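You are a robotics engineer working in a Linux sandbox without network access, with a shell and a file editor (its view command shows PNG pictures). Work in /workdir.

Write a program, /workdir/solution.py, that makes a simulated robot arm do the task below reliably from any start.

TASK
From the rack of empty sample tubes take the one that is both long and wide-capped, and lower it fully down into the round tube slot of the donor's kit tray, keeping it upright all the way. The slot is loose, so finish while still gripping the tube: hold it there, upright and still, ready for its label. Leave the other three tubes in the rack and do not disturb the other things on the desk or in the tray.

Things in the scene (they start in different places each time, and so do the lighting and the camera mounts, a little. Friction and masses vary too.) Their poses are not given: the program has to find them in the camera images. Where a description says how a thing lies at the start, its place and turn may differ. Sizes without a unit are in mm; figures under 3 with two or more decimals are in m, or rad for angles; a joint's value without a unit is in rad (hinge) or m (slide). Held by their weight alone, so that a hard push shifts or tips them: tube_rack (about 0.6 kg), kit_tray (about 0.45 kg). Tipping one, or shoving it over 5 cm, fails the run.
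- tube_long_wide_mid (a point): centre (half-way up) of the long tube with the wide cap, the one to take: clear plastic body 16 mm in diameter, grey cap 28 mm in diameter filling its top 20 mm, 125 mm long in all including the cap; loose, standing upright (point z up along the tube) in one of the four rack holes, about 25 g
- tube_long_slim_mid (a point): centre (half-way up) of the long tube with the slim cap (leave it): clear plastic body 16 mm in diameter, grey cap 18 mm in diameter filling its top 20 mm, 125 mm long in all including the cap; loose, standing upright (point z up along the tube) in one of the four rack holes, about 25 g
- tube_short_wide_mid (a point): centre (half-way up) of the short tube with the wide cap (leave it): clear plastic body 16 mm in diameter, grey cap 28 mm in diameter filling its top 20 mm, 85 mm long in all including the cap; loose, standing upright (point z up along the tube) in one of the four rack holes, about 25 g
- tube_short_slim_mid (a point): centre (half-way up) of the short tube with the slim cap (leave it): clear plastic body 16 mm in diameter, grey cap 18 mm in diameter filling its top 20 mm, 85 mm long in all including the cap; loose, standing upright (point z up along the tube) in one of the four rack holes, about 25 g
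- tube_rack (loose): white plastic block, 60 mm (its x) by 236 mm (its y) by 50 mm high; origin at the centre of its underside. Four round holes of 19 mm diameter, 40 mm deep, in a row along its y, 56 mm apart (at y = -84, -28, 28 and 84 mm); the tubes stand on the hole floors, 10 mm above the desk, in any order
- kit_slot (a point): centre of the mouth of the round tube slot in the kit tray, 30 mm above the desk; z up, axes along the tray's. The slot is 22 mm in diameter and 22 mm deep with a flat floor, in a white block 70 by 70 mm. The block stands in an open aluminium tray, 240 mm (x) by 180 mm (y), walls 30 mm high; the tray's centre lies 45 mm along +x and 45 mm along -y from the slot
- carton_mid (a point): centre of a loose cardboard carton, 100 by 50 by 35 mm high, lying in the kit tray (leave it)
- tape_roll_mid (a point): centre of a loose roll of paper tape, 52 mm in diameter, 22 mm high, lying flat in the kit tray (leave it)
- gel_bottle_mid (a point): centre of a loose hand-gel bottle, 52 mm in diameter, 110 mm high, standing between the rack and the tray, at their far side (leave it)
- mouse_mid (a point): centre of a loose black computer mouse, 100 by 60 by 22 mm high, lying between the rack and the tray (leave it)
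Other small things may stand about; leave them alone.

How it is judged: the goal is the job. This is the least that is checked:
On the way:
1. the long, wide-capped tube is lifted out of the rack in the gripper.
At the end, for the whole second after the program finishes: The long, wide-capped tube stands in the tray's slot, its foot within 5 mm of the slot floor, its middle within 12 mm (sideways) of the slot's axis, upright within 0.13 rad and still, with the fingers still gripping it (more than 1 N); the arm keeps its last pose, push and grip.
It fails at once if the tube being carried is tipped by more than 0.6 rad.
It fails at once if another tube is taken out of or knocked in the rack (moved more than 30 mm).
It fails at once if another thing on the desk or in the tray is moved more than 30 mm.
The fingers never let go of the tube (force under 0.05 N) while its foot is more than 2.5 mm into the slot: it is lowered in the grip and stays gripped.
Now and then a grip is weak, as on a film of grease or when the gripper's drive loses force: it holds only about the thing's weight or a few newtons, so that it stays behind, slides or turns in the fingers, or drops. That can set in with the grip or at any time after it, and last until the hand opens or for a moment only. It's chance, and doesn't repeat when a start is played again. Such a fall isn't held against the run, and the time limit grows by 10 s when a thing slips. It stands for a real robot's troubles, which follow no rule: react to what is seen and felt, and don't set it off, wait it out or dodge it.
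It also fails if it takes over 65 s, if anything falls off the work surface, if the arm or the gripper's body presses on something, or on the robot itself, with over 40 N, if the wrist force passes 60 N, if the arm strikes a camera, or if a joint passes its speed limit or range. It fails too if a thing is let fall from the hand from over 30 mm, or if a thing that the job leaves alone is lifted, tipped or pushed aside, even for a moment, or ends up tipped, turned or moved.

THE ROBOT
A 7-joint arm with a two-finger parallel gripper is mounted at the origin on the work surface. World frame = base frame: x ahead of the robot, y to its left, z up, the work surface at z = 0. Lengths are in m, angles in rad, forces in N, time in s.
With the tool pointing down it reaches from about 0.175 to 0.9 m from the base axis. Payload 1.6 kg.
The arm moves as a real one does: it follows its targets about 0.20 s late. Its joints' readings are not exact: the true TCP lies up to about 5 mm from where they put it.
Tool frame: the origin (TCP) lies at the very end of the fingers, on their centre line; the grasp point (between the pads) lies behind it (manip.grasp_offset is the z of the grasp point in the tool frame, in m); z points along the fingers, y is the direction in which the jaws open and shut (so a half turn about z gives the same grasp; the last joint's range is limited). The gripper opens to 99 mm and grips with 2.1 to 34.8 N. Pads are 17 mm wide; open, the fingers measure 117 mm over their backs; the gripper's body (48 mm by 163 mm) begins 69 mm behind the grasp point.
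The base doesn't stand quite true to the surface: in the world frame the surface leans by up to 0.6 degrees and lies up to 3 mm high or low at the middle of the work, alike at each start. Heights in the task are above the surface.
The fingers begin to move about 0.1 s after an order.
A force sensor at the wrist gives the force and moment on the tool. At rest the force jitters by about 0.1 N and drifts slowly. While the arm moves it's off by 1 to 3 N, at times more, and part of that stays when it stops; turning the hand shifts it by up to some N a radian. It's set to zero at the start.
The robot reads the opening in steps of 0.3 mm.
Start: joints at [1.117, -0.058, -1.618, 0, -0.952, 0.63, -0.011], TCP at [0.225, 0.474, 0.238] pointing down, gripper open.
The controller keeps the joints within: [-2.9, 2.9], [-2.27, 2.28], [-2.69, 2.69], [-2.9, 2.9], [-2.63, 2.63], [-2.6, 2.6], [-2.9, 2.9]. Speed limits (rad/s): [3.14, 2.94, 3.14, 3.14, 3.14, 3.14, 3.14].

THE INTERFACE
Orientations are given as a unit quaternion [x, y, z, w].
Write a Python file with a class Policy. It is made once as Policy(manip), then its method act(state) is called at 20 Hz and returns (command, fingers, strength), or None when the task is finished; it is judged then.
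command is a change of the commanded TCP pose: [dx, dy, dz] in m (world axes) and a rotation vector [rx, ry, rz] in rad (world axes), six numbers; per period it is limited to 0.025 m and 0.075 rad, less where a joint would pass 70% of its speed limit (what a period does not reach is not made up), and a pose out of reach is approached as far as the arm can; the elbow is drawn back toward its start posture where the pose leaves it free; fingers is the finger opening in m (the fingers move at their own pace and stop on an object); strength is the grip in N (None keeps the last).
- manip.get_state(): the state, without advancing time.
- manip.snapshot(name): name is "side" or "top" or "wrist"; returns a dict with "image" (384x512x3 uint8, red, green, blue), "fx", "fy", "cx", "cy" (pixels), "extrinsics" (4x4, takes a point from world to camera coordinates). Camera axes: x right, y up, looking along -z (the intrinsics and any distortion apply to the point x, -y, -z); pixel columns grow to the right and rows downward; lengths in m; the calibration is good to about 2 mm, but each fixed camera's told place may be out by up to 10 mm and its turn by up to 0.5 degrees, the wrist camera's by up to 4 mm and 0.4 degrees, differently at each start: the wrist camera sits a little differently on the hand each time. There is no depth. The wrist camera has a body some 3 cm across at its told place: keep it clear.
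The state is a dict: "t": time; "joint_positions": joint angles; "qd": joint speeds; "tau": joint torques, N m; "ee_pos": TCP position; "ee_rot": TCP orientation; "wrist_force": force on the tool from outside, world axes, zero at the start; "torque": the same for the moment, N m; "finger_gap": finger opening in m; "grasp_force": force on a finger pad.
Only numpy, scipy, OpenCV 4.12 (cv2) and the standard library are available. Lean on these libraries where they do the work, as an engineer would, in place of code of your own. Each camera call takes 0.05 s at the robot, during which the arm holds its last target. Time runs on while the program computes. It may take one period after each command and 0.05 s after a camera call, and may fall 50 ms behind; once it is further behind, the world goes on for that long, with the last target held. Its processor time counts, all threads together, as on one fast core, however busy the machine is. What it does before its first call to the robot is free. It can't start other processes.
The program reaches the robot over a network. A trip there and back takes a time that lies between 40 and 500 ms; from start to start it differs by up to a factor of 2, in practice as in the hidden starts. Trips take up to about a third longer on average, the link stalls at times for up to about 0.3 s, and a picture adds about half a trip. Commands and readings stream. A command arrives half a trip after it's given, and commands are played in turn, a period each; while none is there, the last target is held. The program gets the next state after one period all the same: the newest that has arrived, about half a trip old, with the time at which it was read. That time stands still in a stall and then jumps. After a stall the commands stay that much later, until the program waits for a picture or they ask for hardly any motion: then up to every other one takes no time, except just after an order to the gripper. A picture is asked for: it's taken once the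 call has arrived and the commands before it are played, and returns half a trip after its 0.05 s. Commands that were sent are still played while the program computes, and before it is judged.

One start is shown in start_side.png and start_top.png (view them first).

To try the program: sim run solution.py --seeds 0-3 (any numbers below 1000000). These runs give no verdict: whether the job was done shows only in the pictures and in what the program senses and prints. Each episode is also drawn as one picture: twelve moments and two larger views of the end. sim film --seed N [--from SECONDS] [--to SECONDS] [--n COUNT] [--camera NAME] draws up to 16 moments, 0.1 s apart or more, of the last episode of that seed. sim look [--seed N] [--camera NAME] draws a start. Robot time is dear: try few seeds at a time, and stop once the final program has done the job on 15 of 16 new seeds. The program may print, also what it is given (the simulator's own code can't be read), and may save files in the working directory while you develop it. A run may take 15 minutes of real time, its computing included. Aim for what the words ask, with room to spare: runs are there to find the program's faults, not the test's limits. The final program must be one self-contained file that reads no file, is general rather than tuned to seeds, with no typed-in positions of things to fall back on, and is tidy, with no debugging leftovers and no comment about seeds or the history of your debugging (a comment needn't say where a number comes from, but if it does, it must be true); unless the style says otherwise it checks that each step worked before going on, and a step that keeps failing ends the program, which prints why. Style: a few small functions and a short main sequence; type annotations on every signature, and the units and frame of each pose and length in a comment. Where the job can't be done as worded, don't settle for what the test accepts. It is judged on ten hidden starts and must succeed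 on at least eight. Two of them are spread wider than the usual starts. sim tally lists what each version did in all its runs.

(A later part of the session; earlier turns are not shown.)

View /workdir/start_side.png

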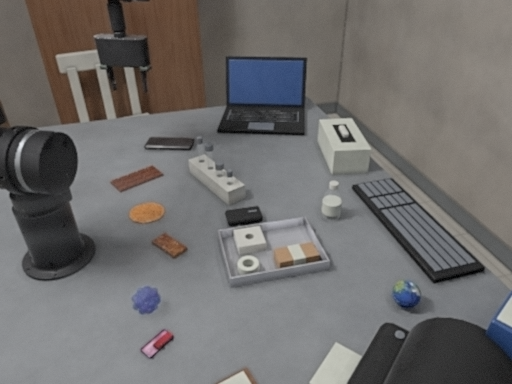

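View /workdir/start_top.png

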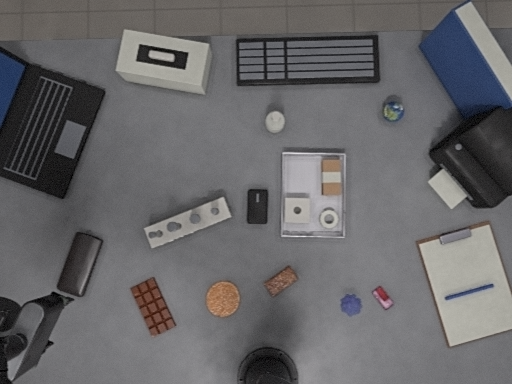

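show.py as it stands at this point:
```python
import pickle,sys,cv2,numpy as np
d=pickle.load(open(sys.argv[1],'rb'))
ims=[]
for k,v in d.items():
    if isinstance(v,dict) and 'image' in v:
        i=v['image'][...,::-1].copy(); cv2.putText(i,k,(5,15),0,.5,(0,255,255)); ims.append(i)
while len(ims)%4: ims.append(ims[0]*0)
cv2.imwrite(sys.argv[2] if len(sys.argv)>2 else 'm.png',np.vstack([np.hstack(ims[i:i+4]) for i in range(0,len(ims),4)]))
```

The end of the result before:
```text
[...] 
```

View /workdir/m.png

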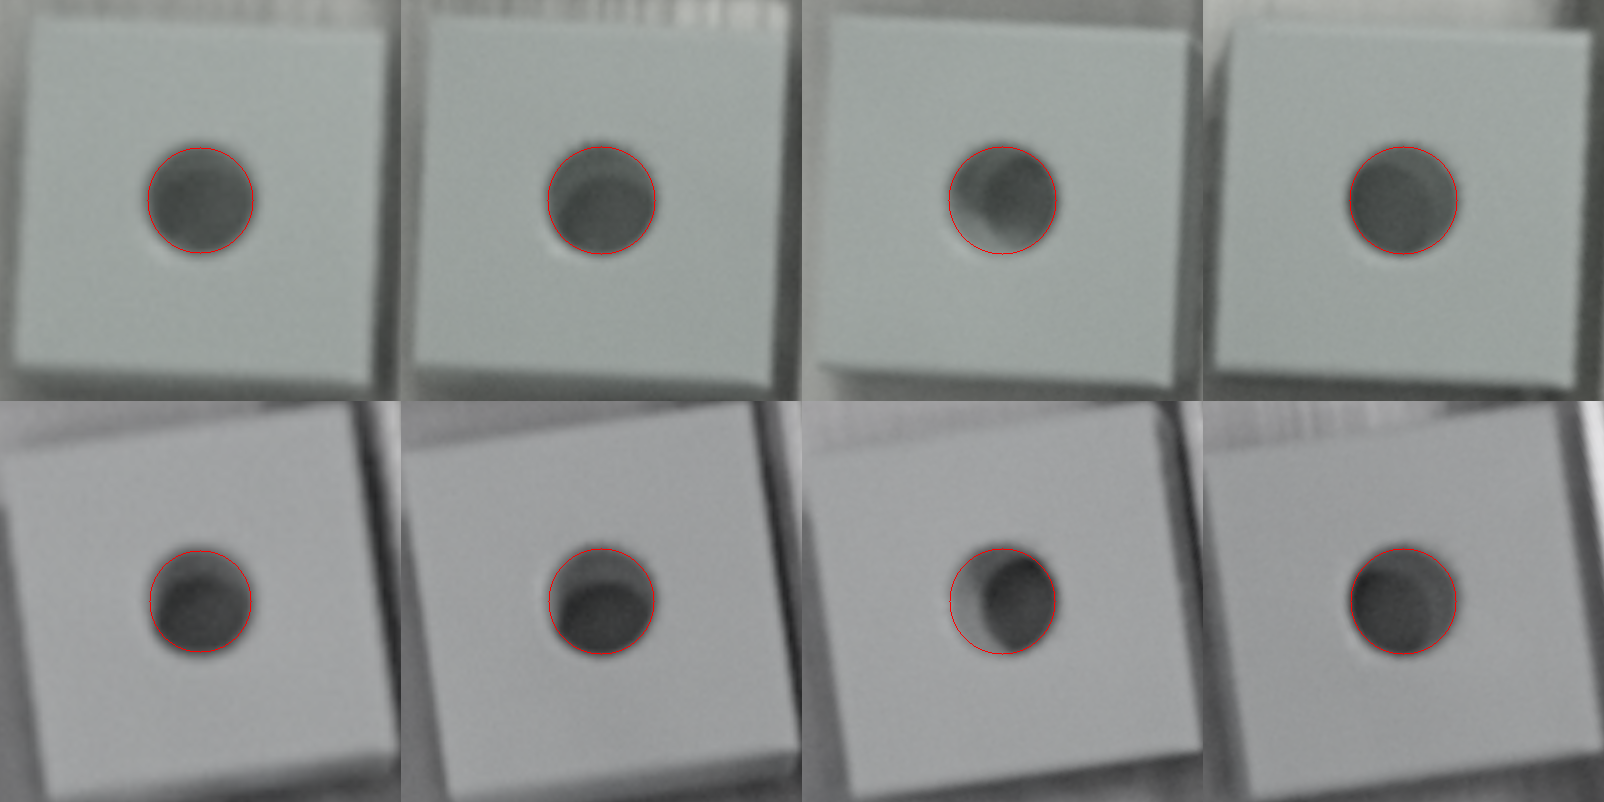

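```bash
cd /workdir; cat vis.py > probe.py; cat >> probe.py <<'E'
import pickle,time
np.set_printoptions(precision=4,suppress=True)
def down(psi):
    return Rotation.from_euler('z',psi)*Rotation.from_euler('y',np.pi)
A=np.linspace(0,2*np.pi,48,endpoint=False); U=np.c_[np.cos(A),np.sin(A),0*A]
def disc(r): return U*r,-U
def rect(hx,hy):
    P=[(s*hx,y,0) for s in(-1,1) for y in np.linspace(-hy,hy,22)[1:-1]]+[(x,s*hy,0) for s in(-1,1) for x in np.linspace(-hx,hx,12)[1:-1]]
    N=[(-s,0,0) for s in(-1,1) for _ in range(20)]+[(0,-s,0) for s in(-1,1) for _ in range(10)]
    return np.array(P),-np.array(N,float)
def contrast(v,C,P,N,d):
    Q=C[:,None,:]+P
    return np.sqrt(np.clip(v.sample(Q-N*d)-v.sample(Q+N*d),0,.4)).mean(-1)
def fit(v,c,shape,reach,scales=(1,),yaws=(0,)):
    P,N=shape; G=grid(c,(reach,reach),max(reach/12,.0005),c[2]).reshape(-1,3); best=(-1,)
    for y in yaws:
        R=Rotation.from_euler('z',y)
        for s in scales:
            sc=contrast(v,G,R.apply(P)*s,R.apply(N),.0015); i=sc.argmax()
            if sc[i]>best[0]: best=(sc[i],np.r_[G[i,:2],s,y])
    def cost(x):
        R=Rotation.from_euler('z',x[3] if len(yaws)>1 else 0)
        return -contrast(v,np.array([[x[0],x[1],c[2]]]),R.apply(P)*x[2],R.apply(N),.0007)[0]
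    r=optimize.minimize(cost,best[1],method='Nelder-Mead',options=dict(initial_simplex=best[1]+np.vstack([np.zeros(4),np.diag([.001,.001,.02,.02])]),xatol=1e-4,fatol=1e-3,maxfev=200))
    return np.r_[r.x[:2],c[2]],r.x[2],r.x[3],-r.fun
def corrected(v,m):
    import copy
    v=copy.copy(v); v.eye=v.eye+v.R.T@m[:3]; v.R=Rotation.from_rotvec(m[3:]).as_matrix()@v.R; return v
def calibrate(obs,slot):
    def res(x):
        return np.r_[np.ravel([corrected(v,x[3:]).project(x[:3])-uv for v,uv in obs])/.3,x[3:6]/.0025,x[6:9]/.004,(x[2]-.03)/.01]
    r=optimize.least_squares(res,np.r_[slot,np.zeros(6)],x_scale=.001); print('cal',r.x*1e3,r.fun[:-7]*.3)
    return r.x[:3],r.x[3:]
class Policy:
    def __init__(s,m):
        s.m=m; s.g=s.main(); s.gap=.099; s.F=25; s.rec={}; s.log=[]; s.name=f'data/r{time.time():.0f}_{np.random.randint(99)}.pkl'; s.mount=np.zeros(6)
    def act(s,st):
        s.st=st
        if not s.log: s.p=np.array(st['ee_pos']); s.r=Rotation.from_quat(st['ee_rot'])
        s.log.append((st,s.p.copy()))
        c=next(s.g,None)
        if c is None:
            s.rec['log']=s.log; s.rec['mount']=s.mount; pickle.dump(s.rec,open(s.name,'wb')); print(s.name); return None
        return c,s.gap,s.F
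    def wait(s,n):
        for _ in range(n): yield np.zeros(6)
    def move(s,p,r=None,v=.3):
        r=s.r if r is None else r
        p0,r0=s.p,s.r; dp=np.array(p)-p0; dr=(r*r0.inv()).as_rotvec()
        n=int(max(np.linalg.norm(dp)/v,np.linalg.norm(dr)/.9,.3)*1.57*20)
        u=np.diff((1-np.cos(np.linspace(0,np.pi,n+1)))/2)
        for k in u:
            s.p=s.p+dp*k
            yield np.r_[dp*k,dr*k]
        s.r=r
        yield from s.wait(10)
    def snap(s,n,cam='wrist'):
        s.rec[n]=s.m.snapshot(cam); s.rec[n]['st']=s.m.get_state(); v=View(s.rec[n]); return corrected(v,s.mount) if cam=='wrist' else v
    def main(s):
        v=s.snap('top','top'); _,rack,yaw,_=find_rack(v); _,slot,_,_=find_slot(v); s.rec['found']=(rack,yaw,slot)
        obs=[]
        for k,(psi,off) in enumerate([(yaw+1,(0,0,.22)),(yaw+1,(0,0,.14)),(yaw-1,(0,0,.14)),(yaw,(-.06,0,.2))]):
            yield from s.move(slot+down(psi).apply(np.array(off)*[-1,1,-1]),down(psi)); v=s.snap(f'slot{k}')
            c,sc,_,q=fit(v,slot,disc(.011),.025 if k==0 else .012); print(c,sc,q)
            if k==0: slot=c
            obs.append((v,v.project(c)))
        slot,s.mount=calibrate(obs,slot)
        cam=down(yaw).apply([-.0805,.0178,0])
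        yield from s.move(np.r_[rack[:2],.25]-cam*.85,down(yaw)); v=s.snap('rack')
        P,N=rect(.03,.118)
        rack,sc,yaw2,q=fit(v,rack,(P,N),.025,yaws=yaw+np.radians(np.arange(-6,7,2))); rack=v.eye+(rack-v.eye)/sc; print('rack',rack,sc,yaw2-yaw,q)
        holes=[rack+Rotation.from_euler('z',yaw2).apply([0,y,0]) for y in(-.084,-.028,.028,.084)]
        S=np.array([[contrast(v,grid(h,(.003,.003),.001,h[2]+dz).reshape(-1,3),*disc(r),.001).max() for h in holes] for dz,r in((.085,.014),(.085,.009),(.045,.014),(.045,.009))])
        print(S); i=optimize.linear_sum_assignment(-S)[1][0]
        cap=holes[i]+[0,0,.085]
        yield from s.move(cap+[0,0,.04]-cam); v=s.snap('cap')
        c,sc,_,q=fit(v,cap,disc(.014),.006,scales=(.9,.95,1,1.05)); print('cap',cap,c,sc,q); cap=c
        s.gap=.05
        yield from s.move(cap+[0,0,.025]); v=s.snap('hover')
        yield from s.move(cap+[0,0,-.028],v=.08); s.snap('around')
        s.gap=0; yield from s.wait(20); s.snap('grip'); print(s.st)
        yield from s.move(s.p+[0,0,.02],v=.08); s.snap('lift1')
        yield from s.move(s.p+[0,0,.13],v=.2); s.snap('lift2')
        yield from s.move(np.r_[slot[:2],s.p[2]],v=.25); s.snap('over')
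        yield from s.move(slot+[0,0,.097+.01],v=.15); s.snap('mouth'); s.snap('side','side')
        yield from s.move(slot+[0,0,.097-.014],v=.03); s.snap('in')
        f0=s.st['wrist_force'].copy()
        for k in range(70):
            s.p=s.p+[0,0,-.00025]; yield np.r_[0,0,-.00025,0,0,0]
            if s.st['wrist_force'][2]-f0[2]>3: break
        yield from s.wait(20); s.snap('end')
        for st,p in s.log[-36::2]: print(round(st['t'],2),round((p[2]-slot[2]-.097)*1e3,1),round((st['ee_pos'][2]-slot[2]-.097)*1e3,1),st['wrist_force'].round(1),round(st['grasp_force'],1),st['finger_gap'])
E
sim run probe.py --seeds 2-3; set -- data/r*; python show.py $1 m.png; python show.py $2 m2.png
```

View /workdir/m.png

View /workdir/m2.png

```text
seed 2: ran (35.35 s, 0.76 s of it while the program computed)
  peaks (forces smoothed over 0.04 s; joint_speed as a share of its limit): {'wrist_N': 13.76, 'joint_speed': 0.29}
  printed:
    [ 0.4147 -0.0877  0.03  ] 0.9532780927655623 0.5359382629394531
    [ 0.4148 -0.0879  0.03  ] 0.9840095496427483 0.5410411357879639
    [ 0.4163 -0.0829  0.03  ] 0.9795610000053536 0.5950313806533813
    [ 0.4144 -0.085   0.03  ] 0.8878137687065201 0.6180165410041809
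    cal [417.0897 -85.8343  31.2376  -1.2727  -1.7699  -0.4742  -1.7278  -0.2283
      -0.3262] [ 0.0779  0.0054 -0.0918  0.0026  0.0021  0.0057  0.0149 -0.0373]
    rack [0.5287 0.1276 0.0522] 1.00641013765037 0.05076250616004596 0.5400742888450623
    [[0.1409 0.5193 0.1663 0.1527]
     [0.1633 0.2764 0.2857 0.4975]
     [0.4745 0.2801 0.1938 0.2367]
     [0.247  0.2102 0.5158 0.2757]]
    cap [0.511  0.1059 0.1372] [0.5113 0.1059 0.1372] 0.9476385979920474 0.6083258986473083
    {'t': 20.375, 'joint_positions': array([ 0.1931,  0.0237, -1.7924, -0.0003, -0.856 ,  0.4692,  0.9263]), 'qd': array([-0.0003, -0.0002, -0.0009, -0.0002,  0.001 ,  0.0009,  0.0005]), 'tau': array([ -1.7688, -19.6178,  18.6807,  -0.4248,   1.5459,  -0.0721,
            -0.0184]), 'ee_pos': array([0.5115, 0.106 , 0.1093]), 'ee_rot': array([ 0.3584,  0.9336, -0.0001,  0.0002]), 'wrist_force': array([-0.238 , -0.0101,  0.0548]), 'torque': array([-0.0237,  0.0287,  0.0147]), 'grasp_force': 24.99364917031926, 'finger_gap': 0.02712}
    31.82 -21.5 -19.3 [ 0.1 -0.1 -0.3] 25.0 0.02712
    31.93 -22.0 -20.0 [-0.1  0.4 -0.2] 25.0 0.02712
    32.01 -22.5 -20.5 [-0.3  0.2 -0.2] 25.0 0.02712
    32.11 -23.0 -20.9 [-0.2 -0.4 -0.5] 25.0 0.02712
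    32.2 -23.5 -21.4 [-0.5  0.2 -0.4] 25.0 0.02712
    32.3 -24.0 -21.9 [-0.1  0.1 -0.3] 25.0 0.02712
    32.42 -24.5 -22.5 [-0.2 -0.  -0.2] 25.0 0.02712
    32.48 -25.0 -22.8 [-0.7  0.   2.5] 25.0 0.02712
    32.62 -25.2 -22.8 [-1.2 -0.7  5.9] 25.0 0.02712
    32.72 -25.2 -22.8 [-1.5 -0.6  8.8] 25.0 0.02712
    32.82 -25.2 -22.9 [-1.7 -0.9 11.6] 25.0 0.02712
    32.92 -25.2 -22.9 [-1.7 -1.2 13.3] 25.0 0.02712
    33.02 -25.2 -23.0 [-2.1 -0.9 13.5] 25.0 0.02712
    33.12 -25.2 -22.9 [-2.  -1.  13.4] 25.0 0.02712
    33.22 -25.2 -22.9 [-2.1 -0.9 13.7] 25.0 0.02712
    33.33 -25.2 -22.9 [-2.  -1.  13.6] 25.0 0.02712
    33.4 -25.2 -22.9 [-2.1 -1.1 13.9] 25.0 0.02712
    33.52 -25.2 -22.9 [-1.8 -1.1 13.9] 25.0 0.02712
    data/r1799217162_48.pkl
seed 3: ran (37.45 s, 0.55 s of it while the program computed)
  peaks (forces smoothed over 0.04 s; joint_speed as a share of its limit): {'wrist_N': 10.65, 'joint_speed': 0.29}
  printed:
    [0.518 0.196 0.03 ] 0.991893959629676 0.5215045809745789
    [0.5184 0.1958 0.03  ] 1.0108156296399047 0.5347005724906921
    [0.5188 0.1972 0.03  ] 0.9974938658478704 0.5851773619651794
    [0.5199 0.197  0.03  ] 0.9072821599841929 0.570214569568634
    cal [519.1114 196.3107  36.1155   0.1264   1.2379   0.7894  -1.9632  -1.2676
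      -4.5148] [-0.0734 -0.2887 -0.0341  0.1163 -0.1586  0.0246  0.2862  0.1164]
    rack [ 0.4829 -0.2076  0.0507] 1.0021099599470293 -0.014985749974947837 0.46635428071022034
    [[0.2959 0.1672 0.2353 0.0968]
     [0.2081 0.3345 0.3367 0.0868]
     [0.1695 0.2037 0.2364 0.4831]
     [0.1256 0.391  0.4117 0.2196]]
    cap [ 0.4613 -0.2888  0.1357] [ 0.4618 -0.2901  0.1357] 0.9562179632282668 0.5138077139854431
    {'t': 20.5417, 'joint_positions': array([-0.5715,  0.0833, -1.7359,  0.0001, -0.8362,  0.4859, -0.3273]), 'qd': array([-0.    ,  0.    , -0.0003, -0.0005,  0.0003,  0.0003, -0.    ]), 'tau': array([  1.4991, -21.3346,  19.0406,  -0.6387,   1.3601,  -0.1658,
             0.0516]), 'ee_pos': array([ 0.4619, -0.29  ,  0.1078]), 'ee_rot': array([ 0.1218,  0.9925, -0.    ,  0.0002]), 'wrist_force': array([ 0.1813, -0.1867,  0.0163]), 'torque': array([ 0.0021, -0.0003,  0.0092]), 'grasp_force': 24.978502764279256, 'finger_gap': 0.02712}
    33.94 -21.7 -19.7 [ 0.   0.1 -0.6] 25.0 0.02712
    34.06 -22.2 -20.2 [ 0.2 -0.4 -0.7] 25.0 0.02712
    34.16 -22.7 -20.7 [ 0.3 -0.4 -0.7] 25.0 0.02712
    34.26 -23.2 -21.2 [ 0.2 -0.2 -0.8] 25.0 0.02712
    34.35 -23.7 -21.7 [ 0.5 -0.1 -0.6] 25.0 0.02712
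    34.46 -24.2 -22.2 [-0.  -0.  -0.2] 25.0 0.02712
    34.55 -24.7 -22.7 [ 0.6 -0.2 -0.6] 25.0 0.02712
    34.66 -25.2 -23.2 [ 0.4 -0.2 -0.7] 25.0 0.02712
    34.74 -25.5 -23.4 [ 0.2 -0.6  2.8] 25.0 0.02712
    34.85 -25.5 -23.4 [-0.3 -1.   5.2] 25.0 0.02712
    34.94 -25.5 -23.4 [-0.2 -1.4  7.9] 24.9 0.02712
    35.06 -25.5 -23.5 [-0.6 -1.7  9.4] 24.9 0.02712
    35.15 -25.5 -23.4 [-0.7 -1.9  9.8] 24.9 0.02712
    35.24 -25.5 -23.5 [-0.7 -2.   9.6] 24.9 0.02712
    35.35 -25.5 -23.4 [-0.6 -2.1 10.3] 24.9 0.02712
    35.45 -25.5 -23.5 [-0.7 -2.  10.2] 24.9 0.02712
    35.55 -25.5 -23.5 [-1.1 -2.  10.3] 24.9 0.02712
    35.66 -25.5 -23.5 [-0.7 -2.2 10.1] 24.9 0.02712
    data/r1799217162_33.pkl
seed 2 drawn, picture: /workdir/pics/film_6_2.png
seed 3 drawn, picture: /workdir/pics/film_6_3.png
2 run
```

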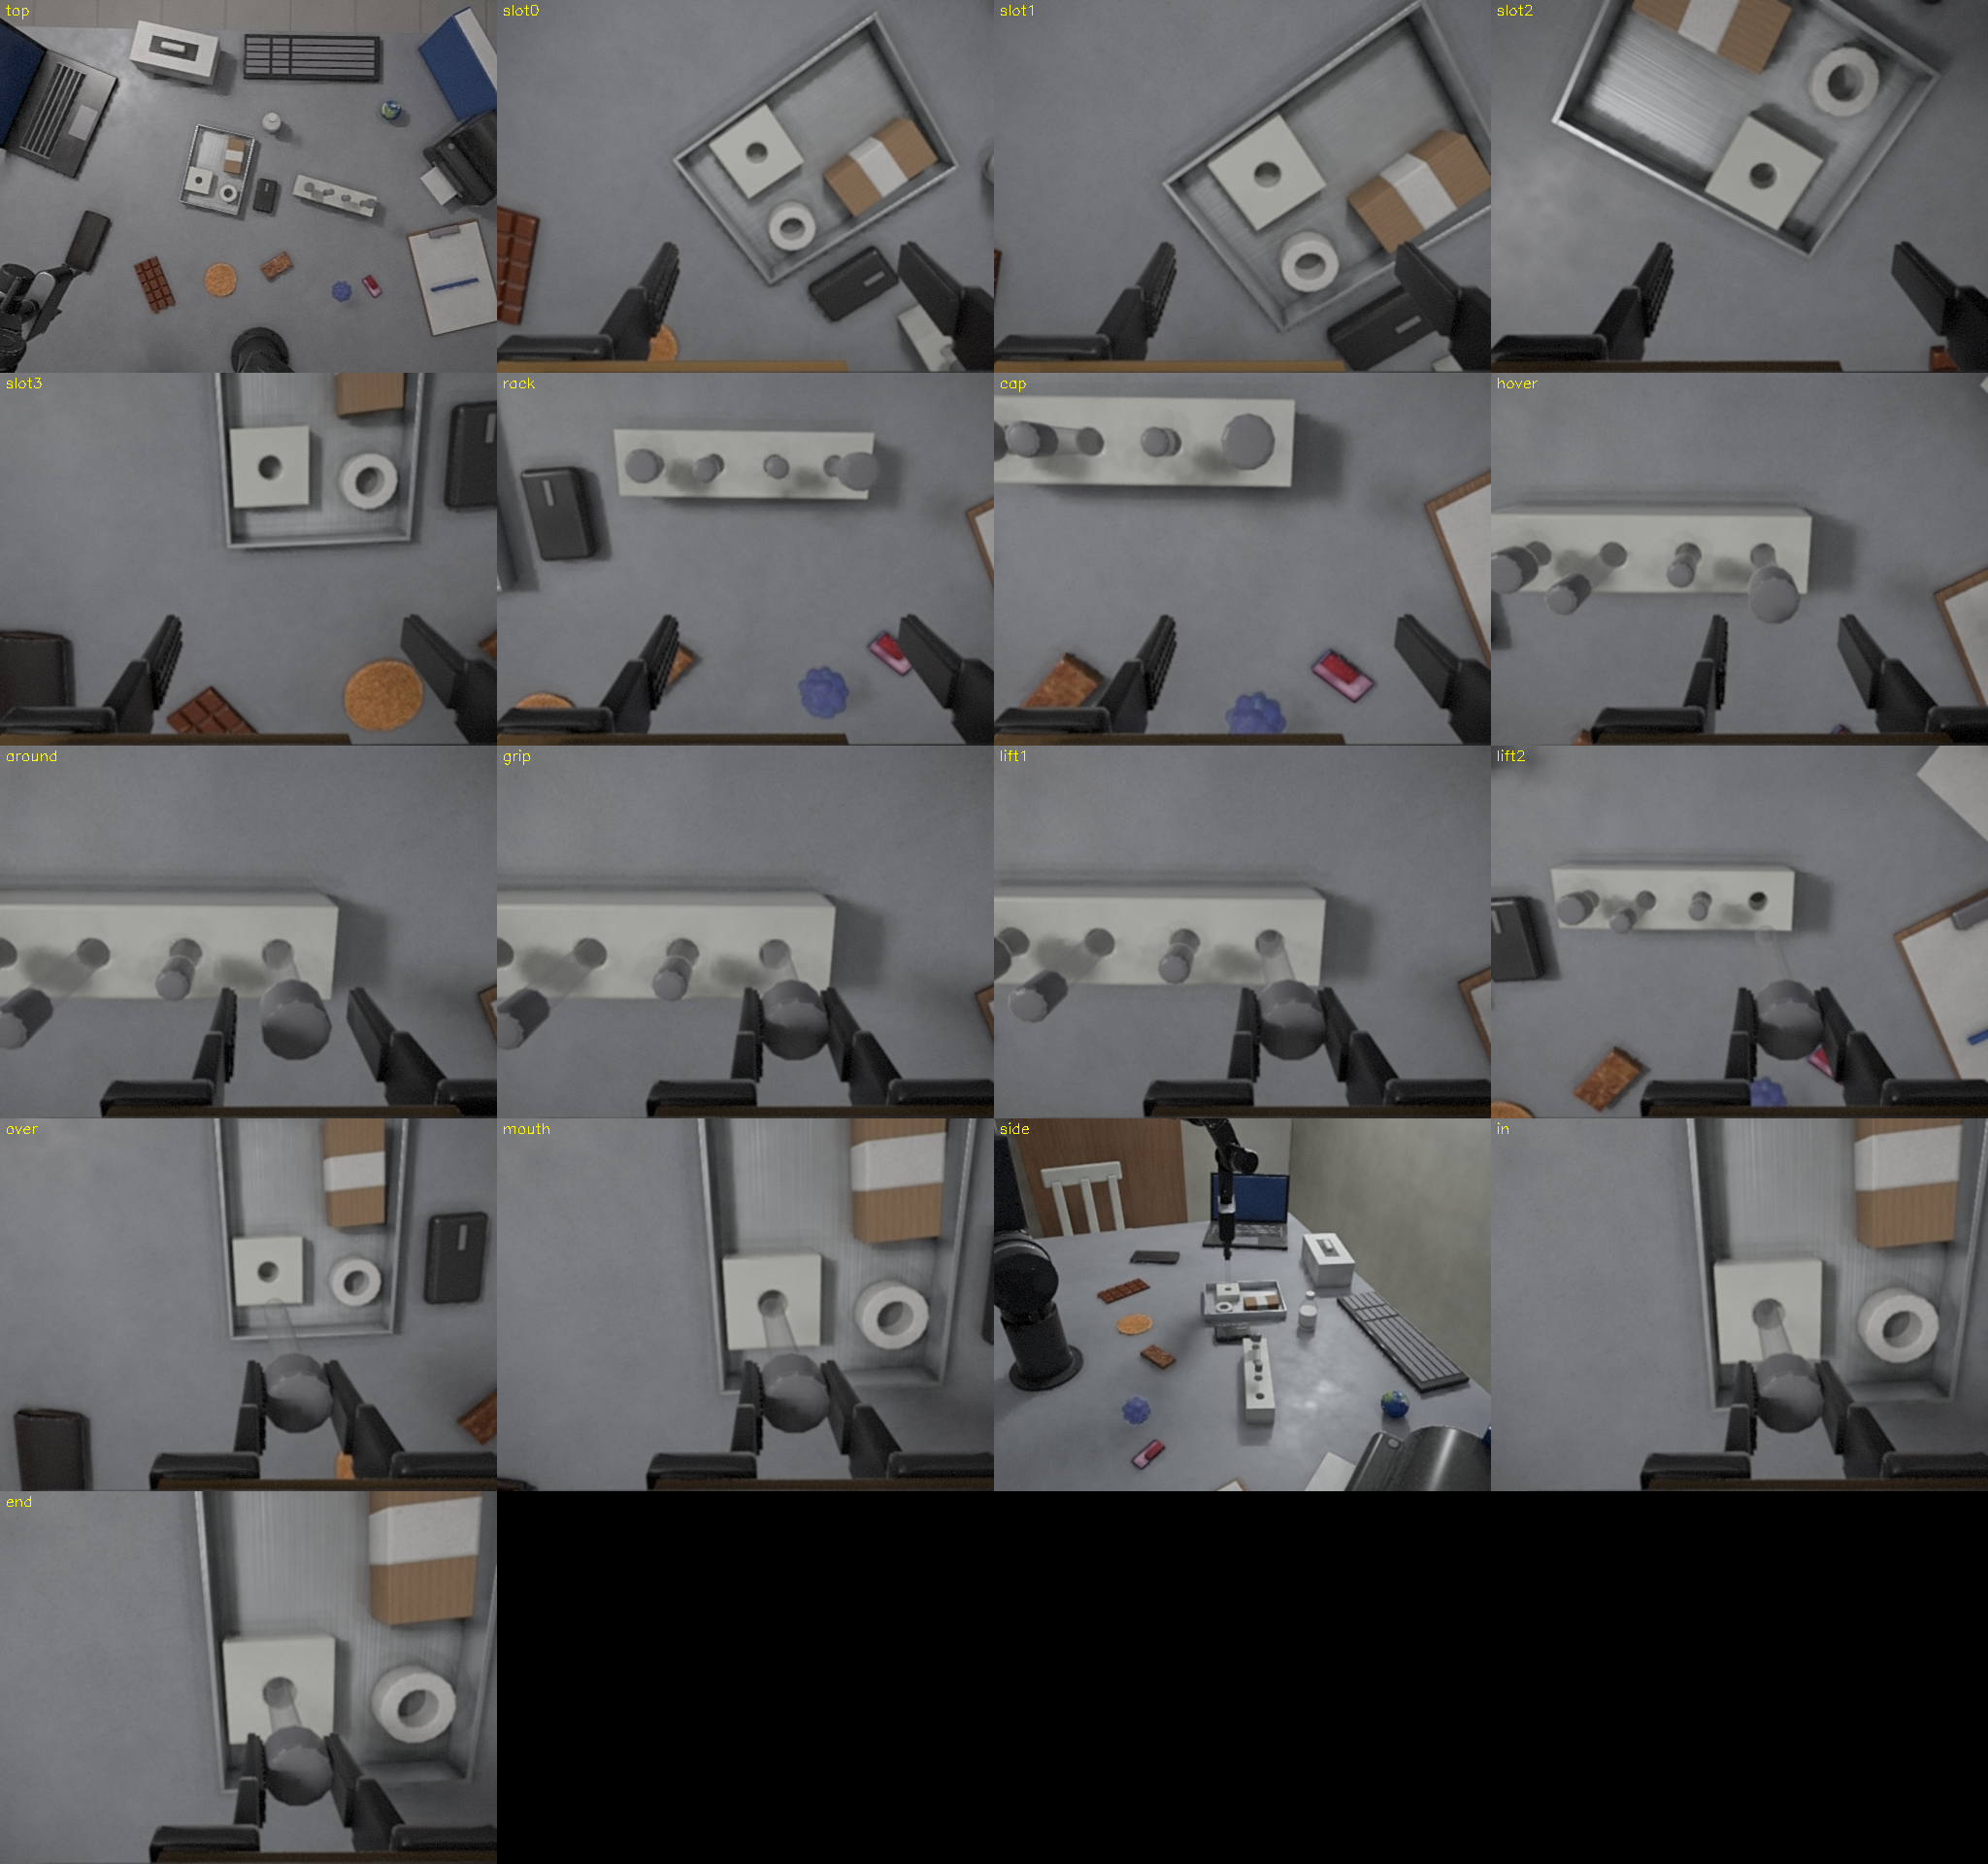

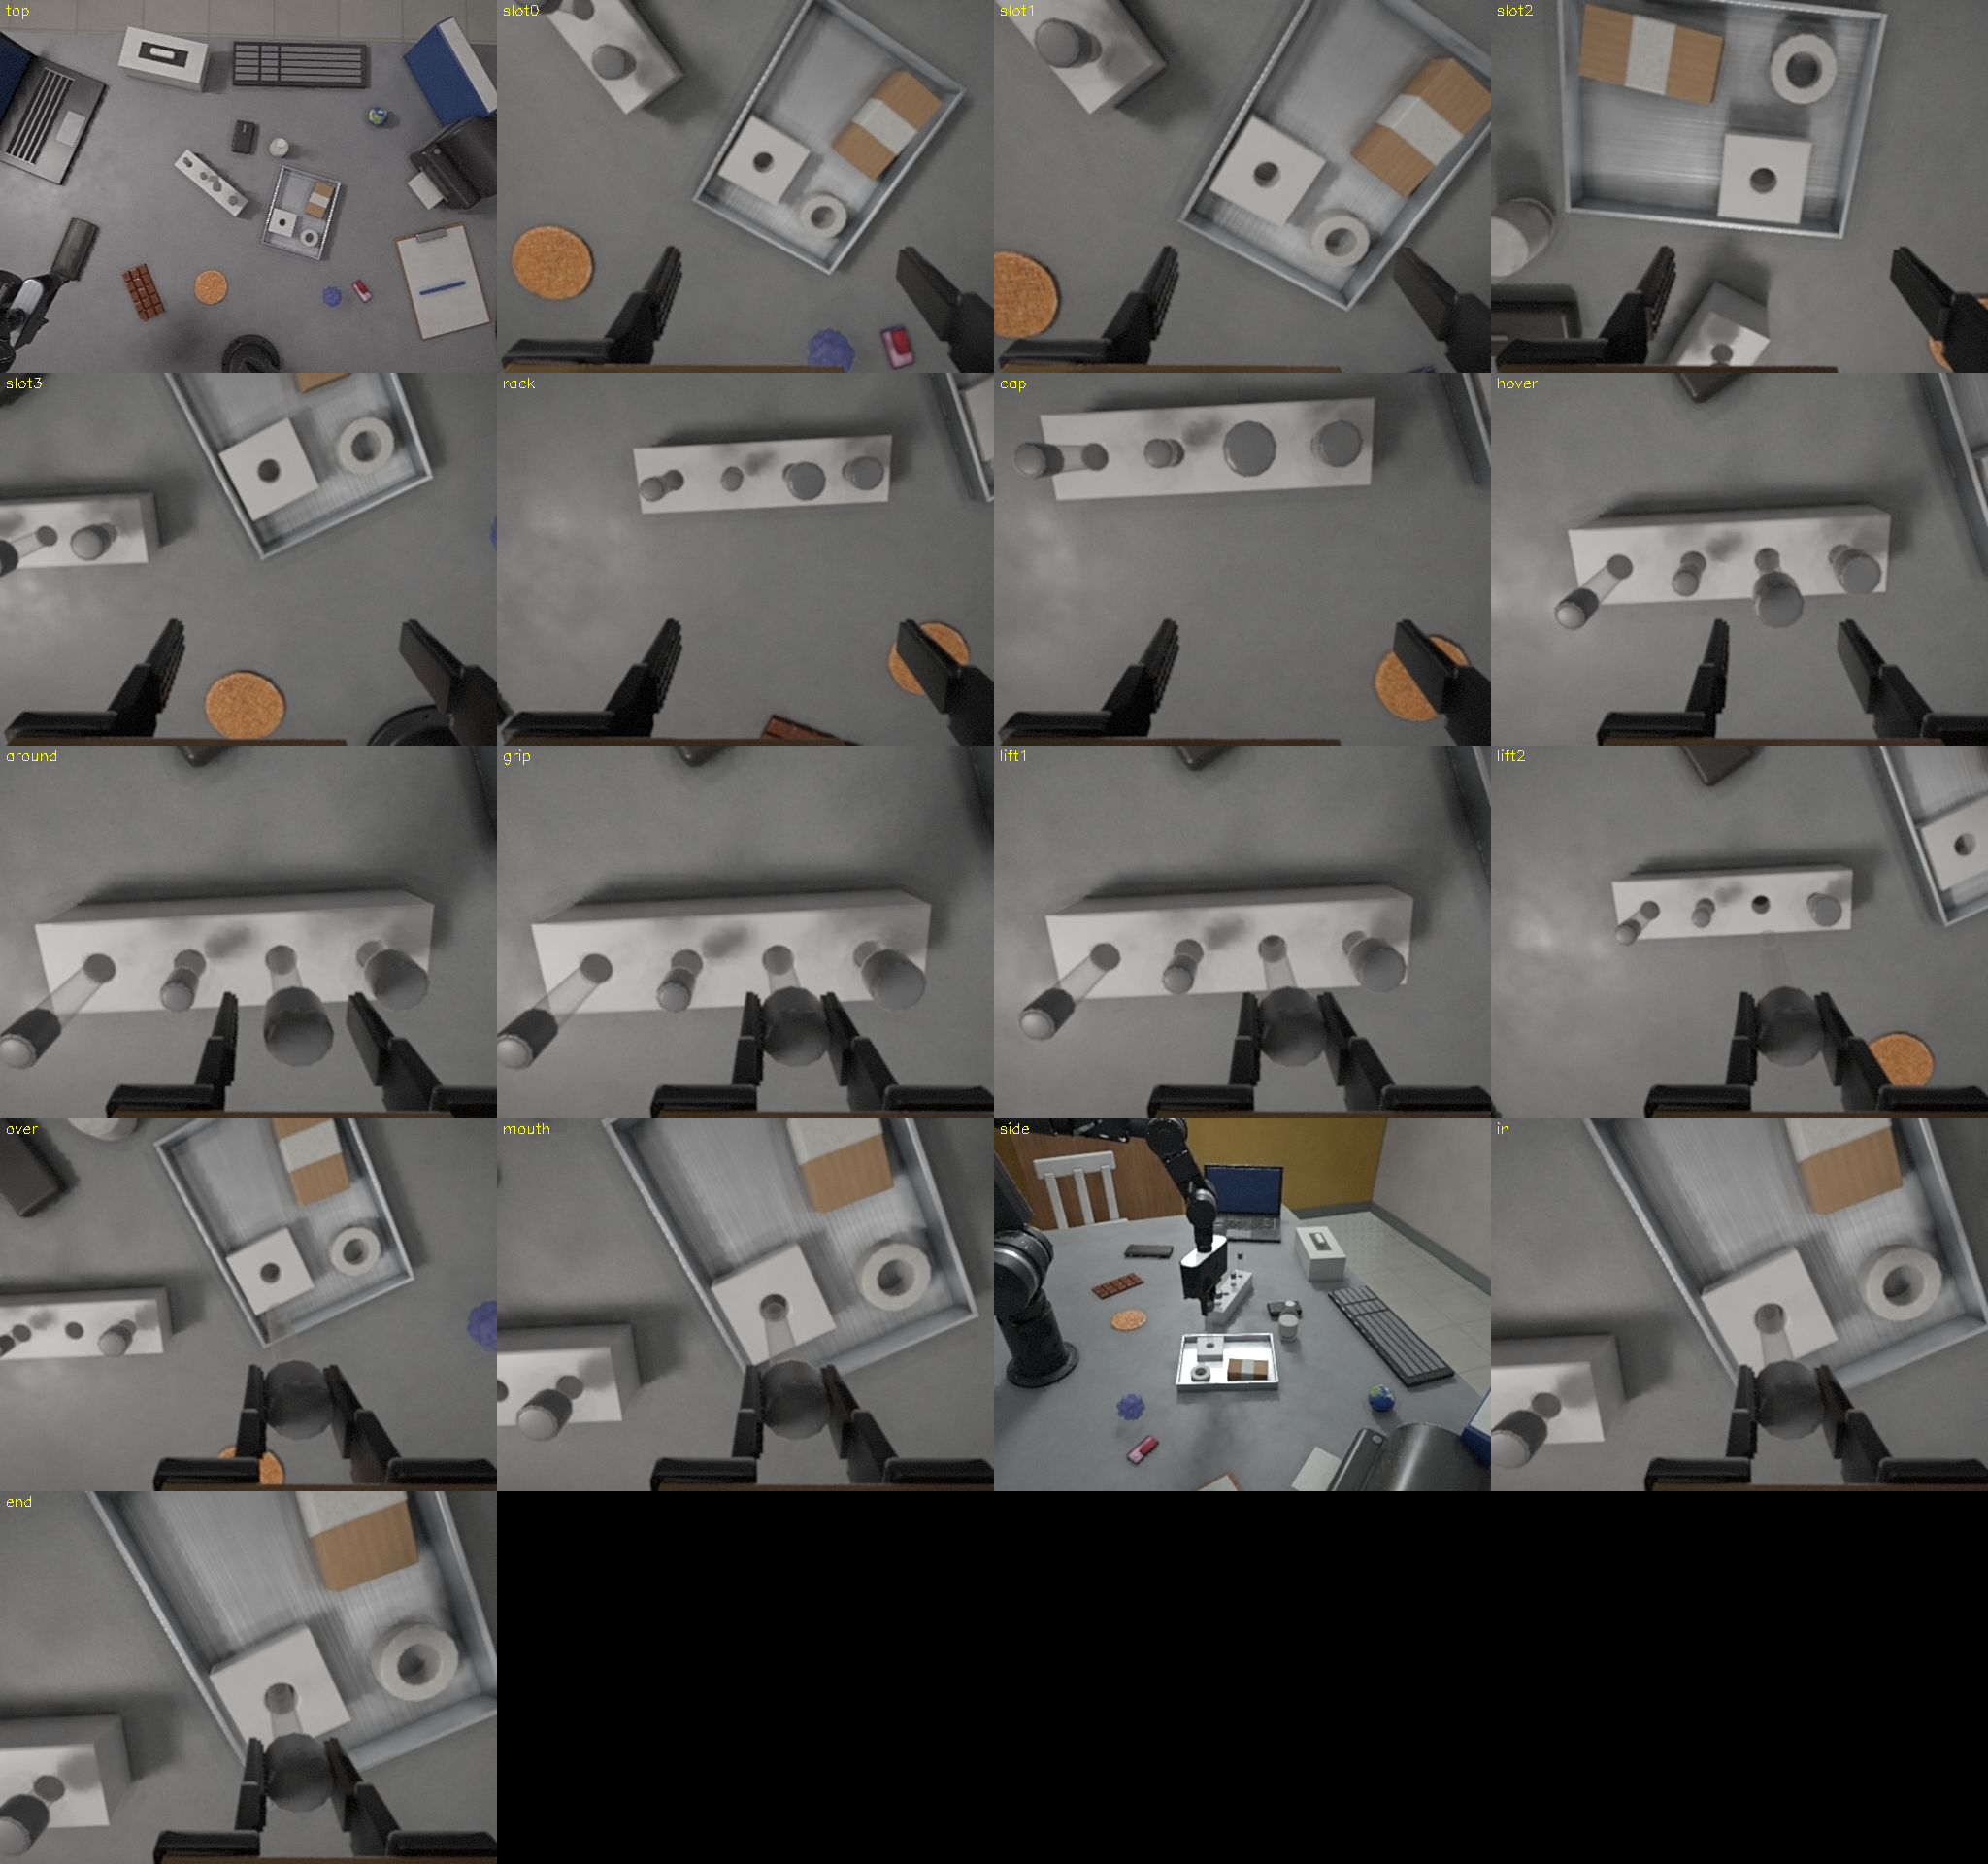

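```bash
cd /workdir; python - <<'E'
import pickle,glob,cv2,numpy as np
rows=[]
for f in sorted(glob.glob('data/r*')):
    d=pickle.load(open(f,'rb'))
    rows.append(np.hstack([cv2.resize(d[k]['image'][150:340,240:370,::-1],None,fx=3,fy=3,interpolation=cv2.INTER_CUBIC) for k in('around','lift2','over','mouth','end')]))
cv2.imwrite('m.png',cv2.convertScaleAbs(np.vstack(rows),alpha=1.4))
E
```

View /workdir/m.png

View /workdir/pics/film_6_2.png

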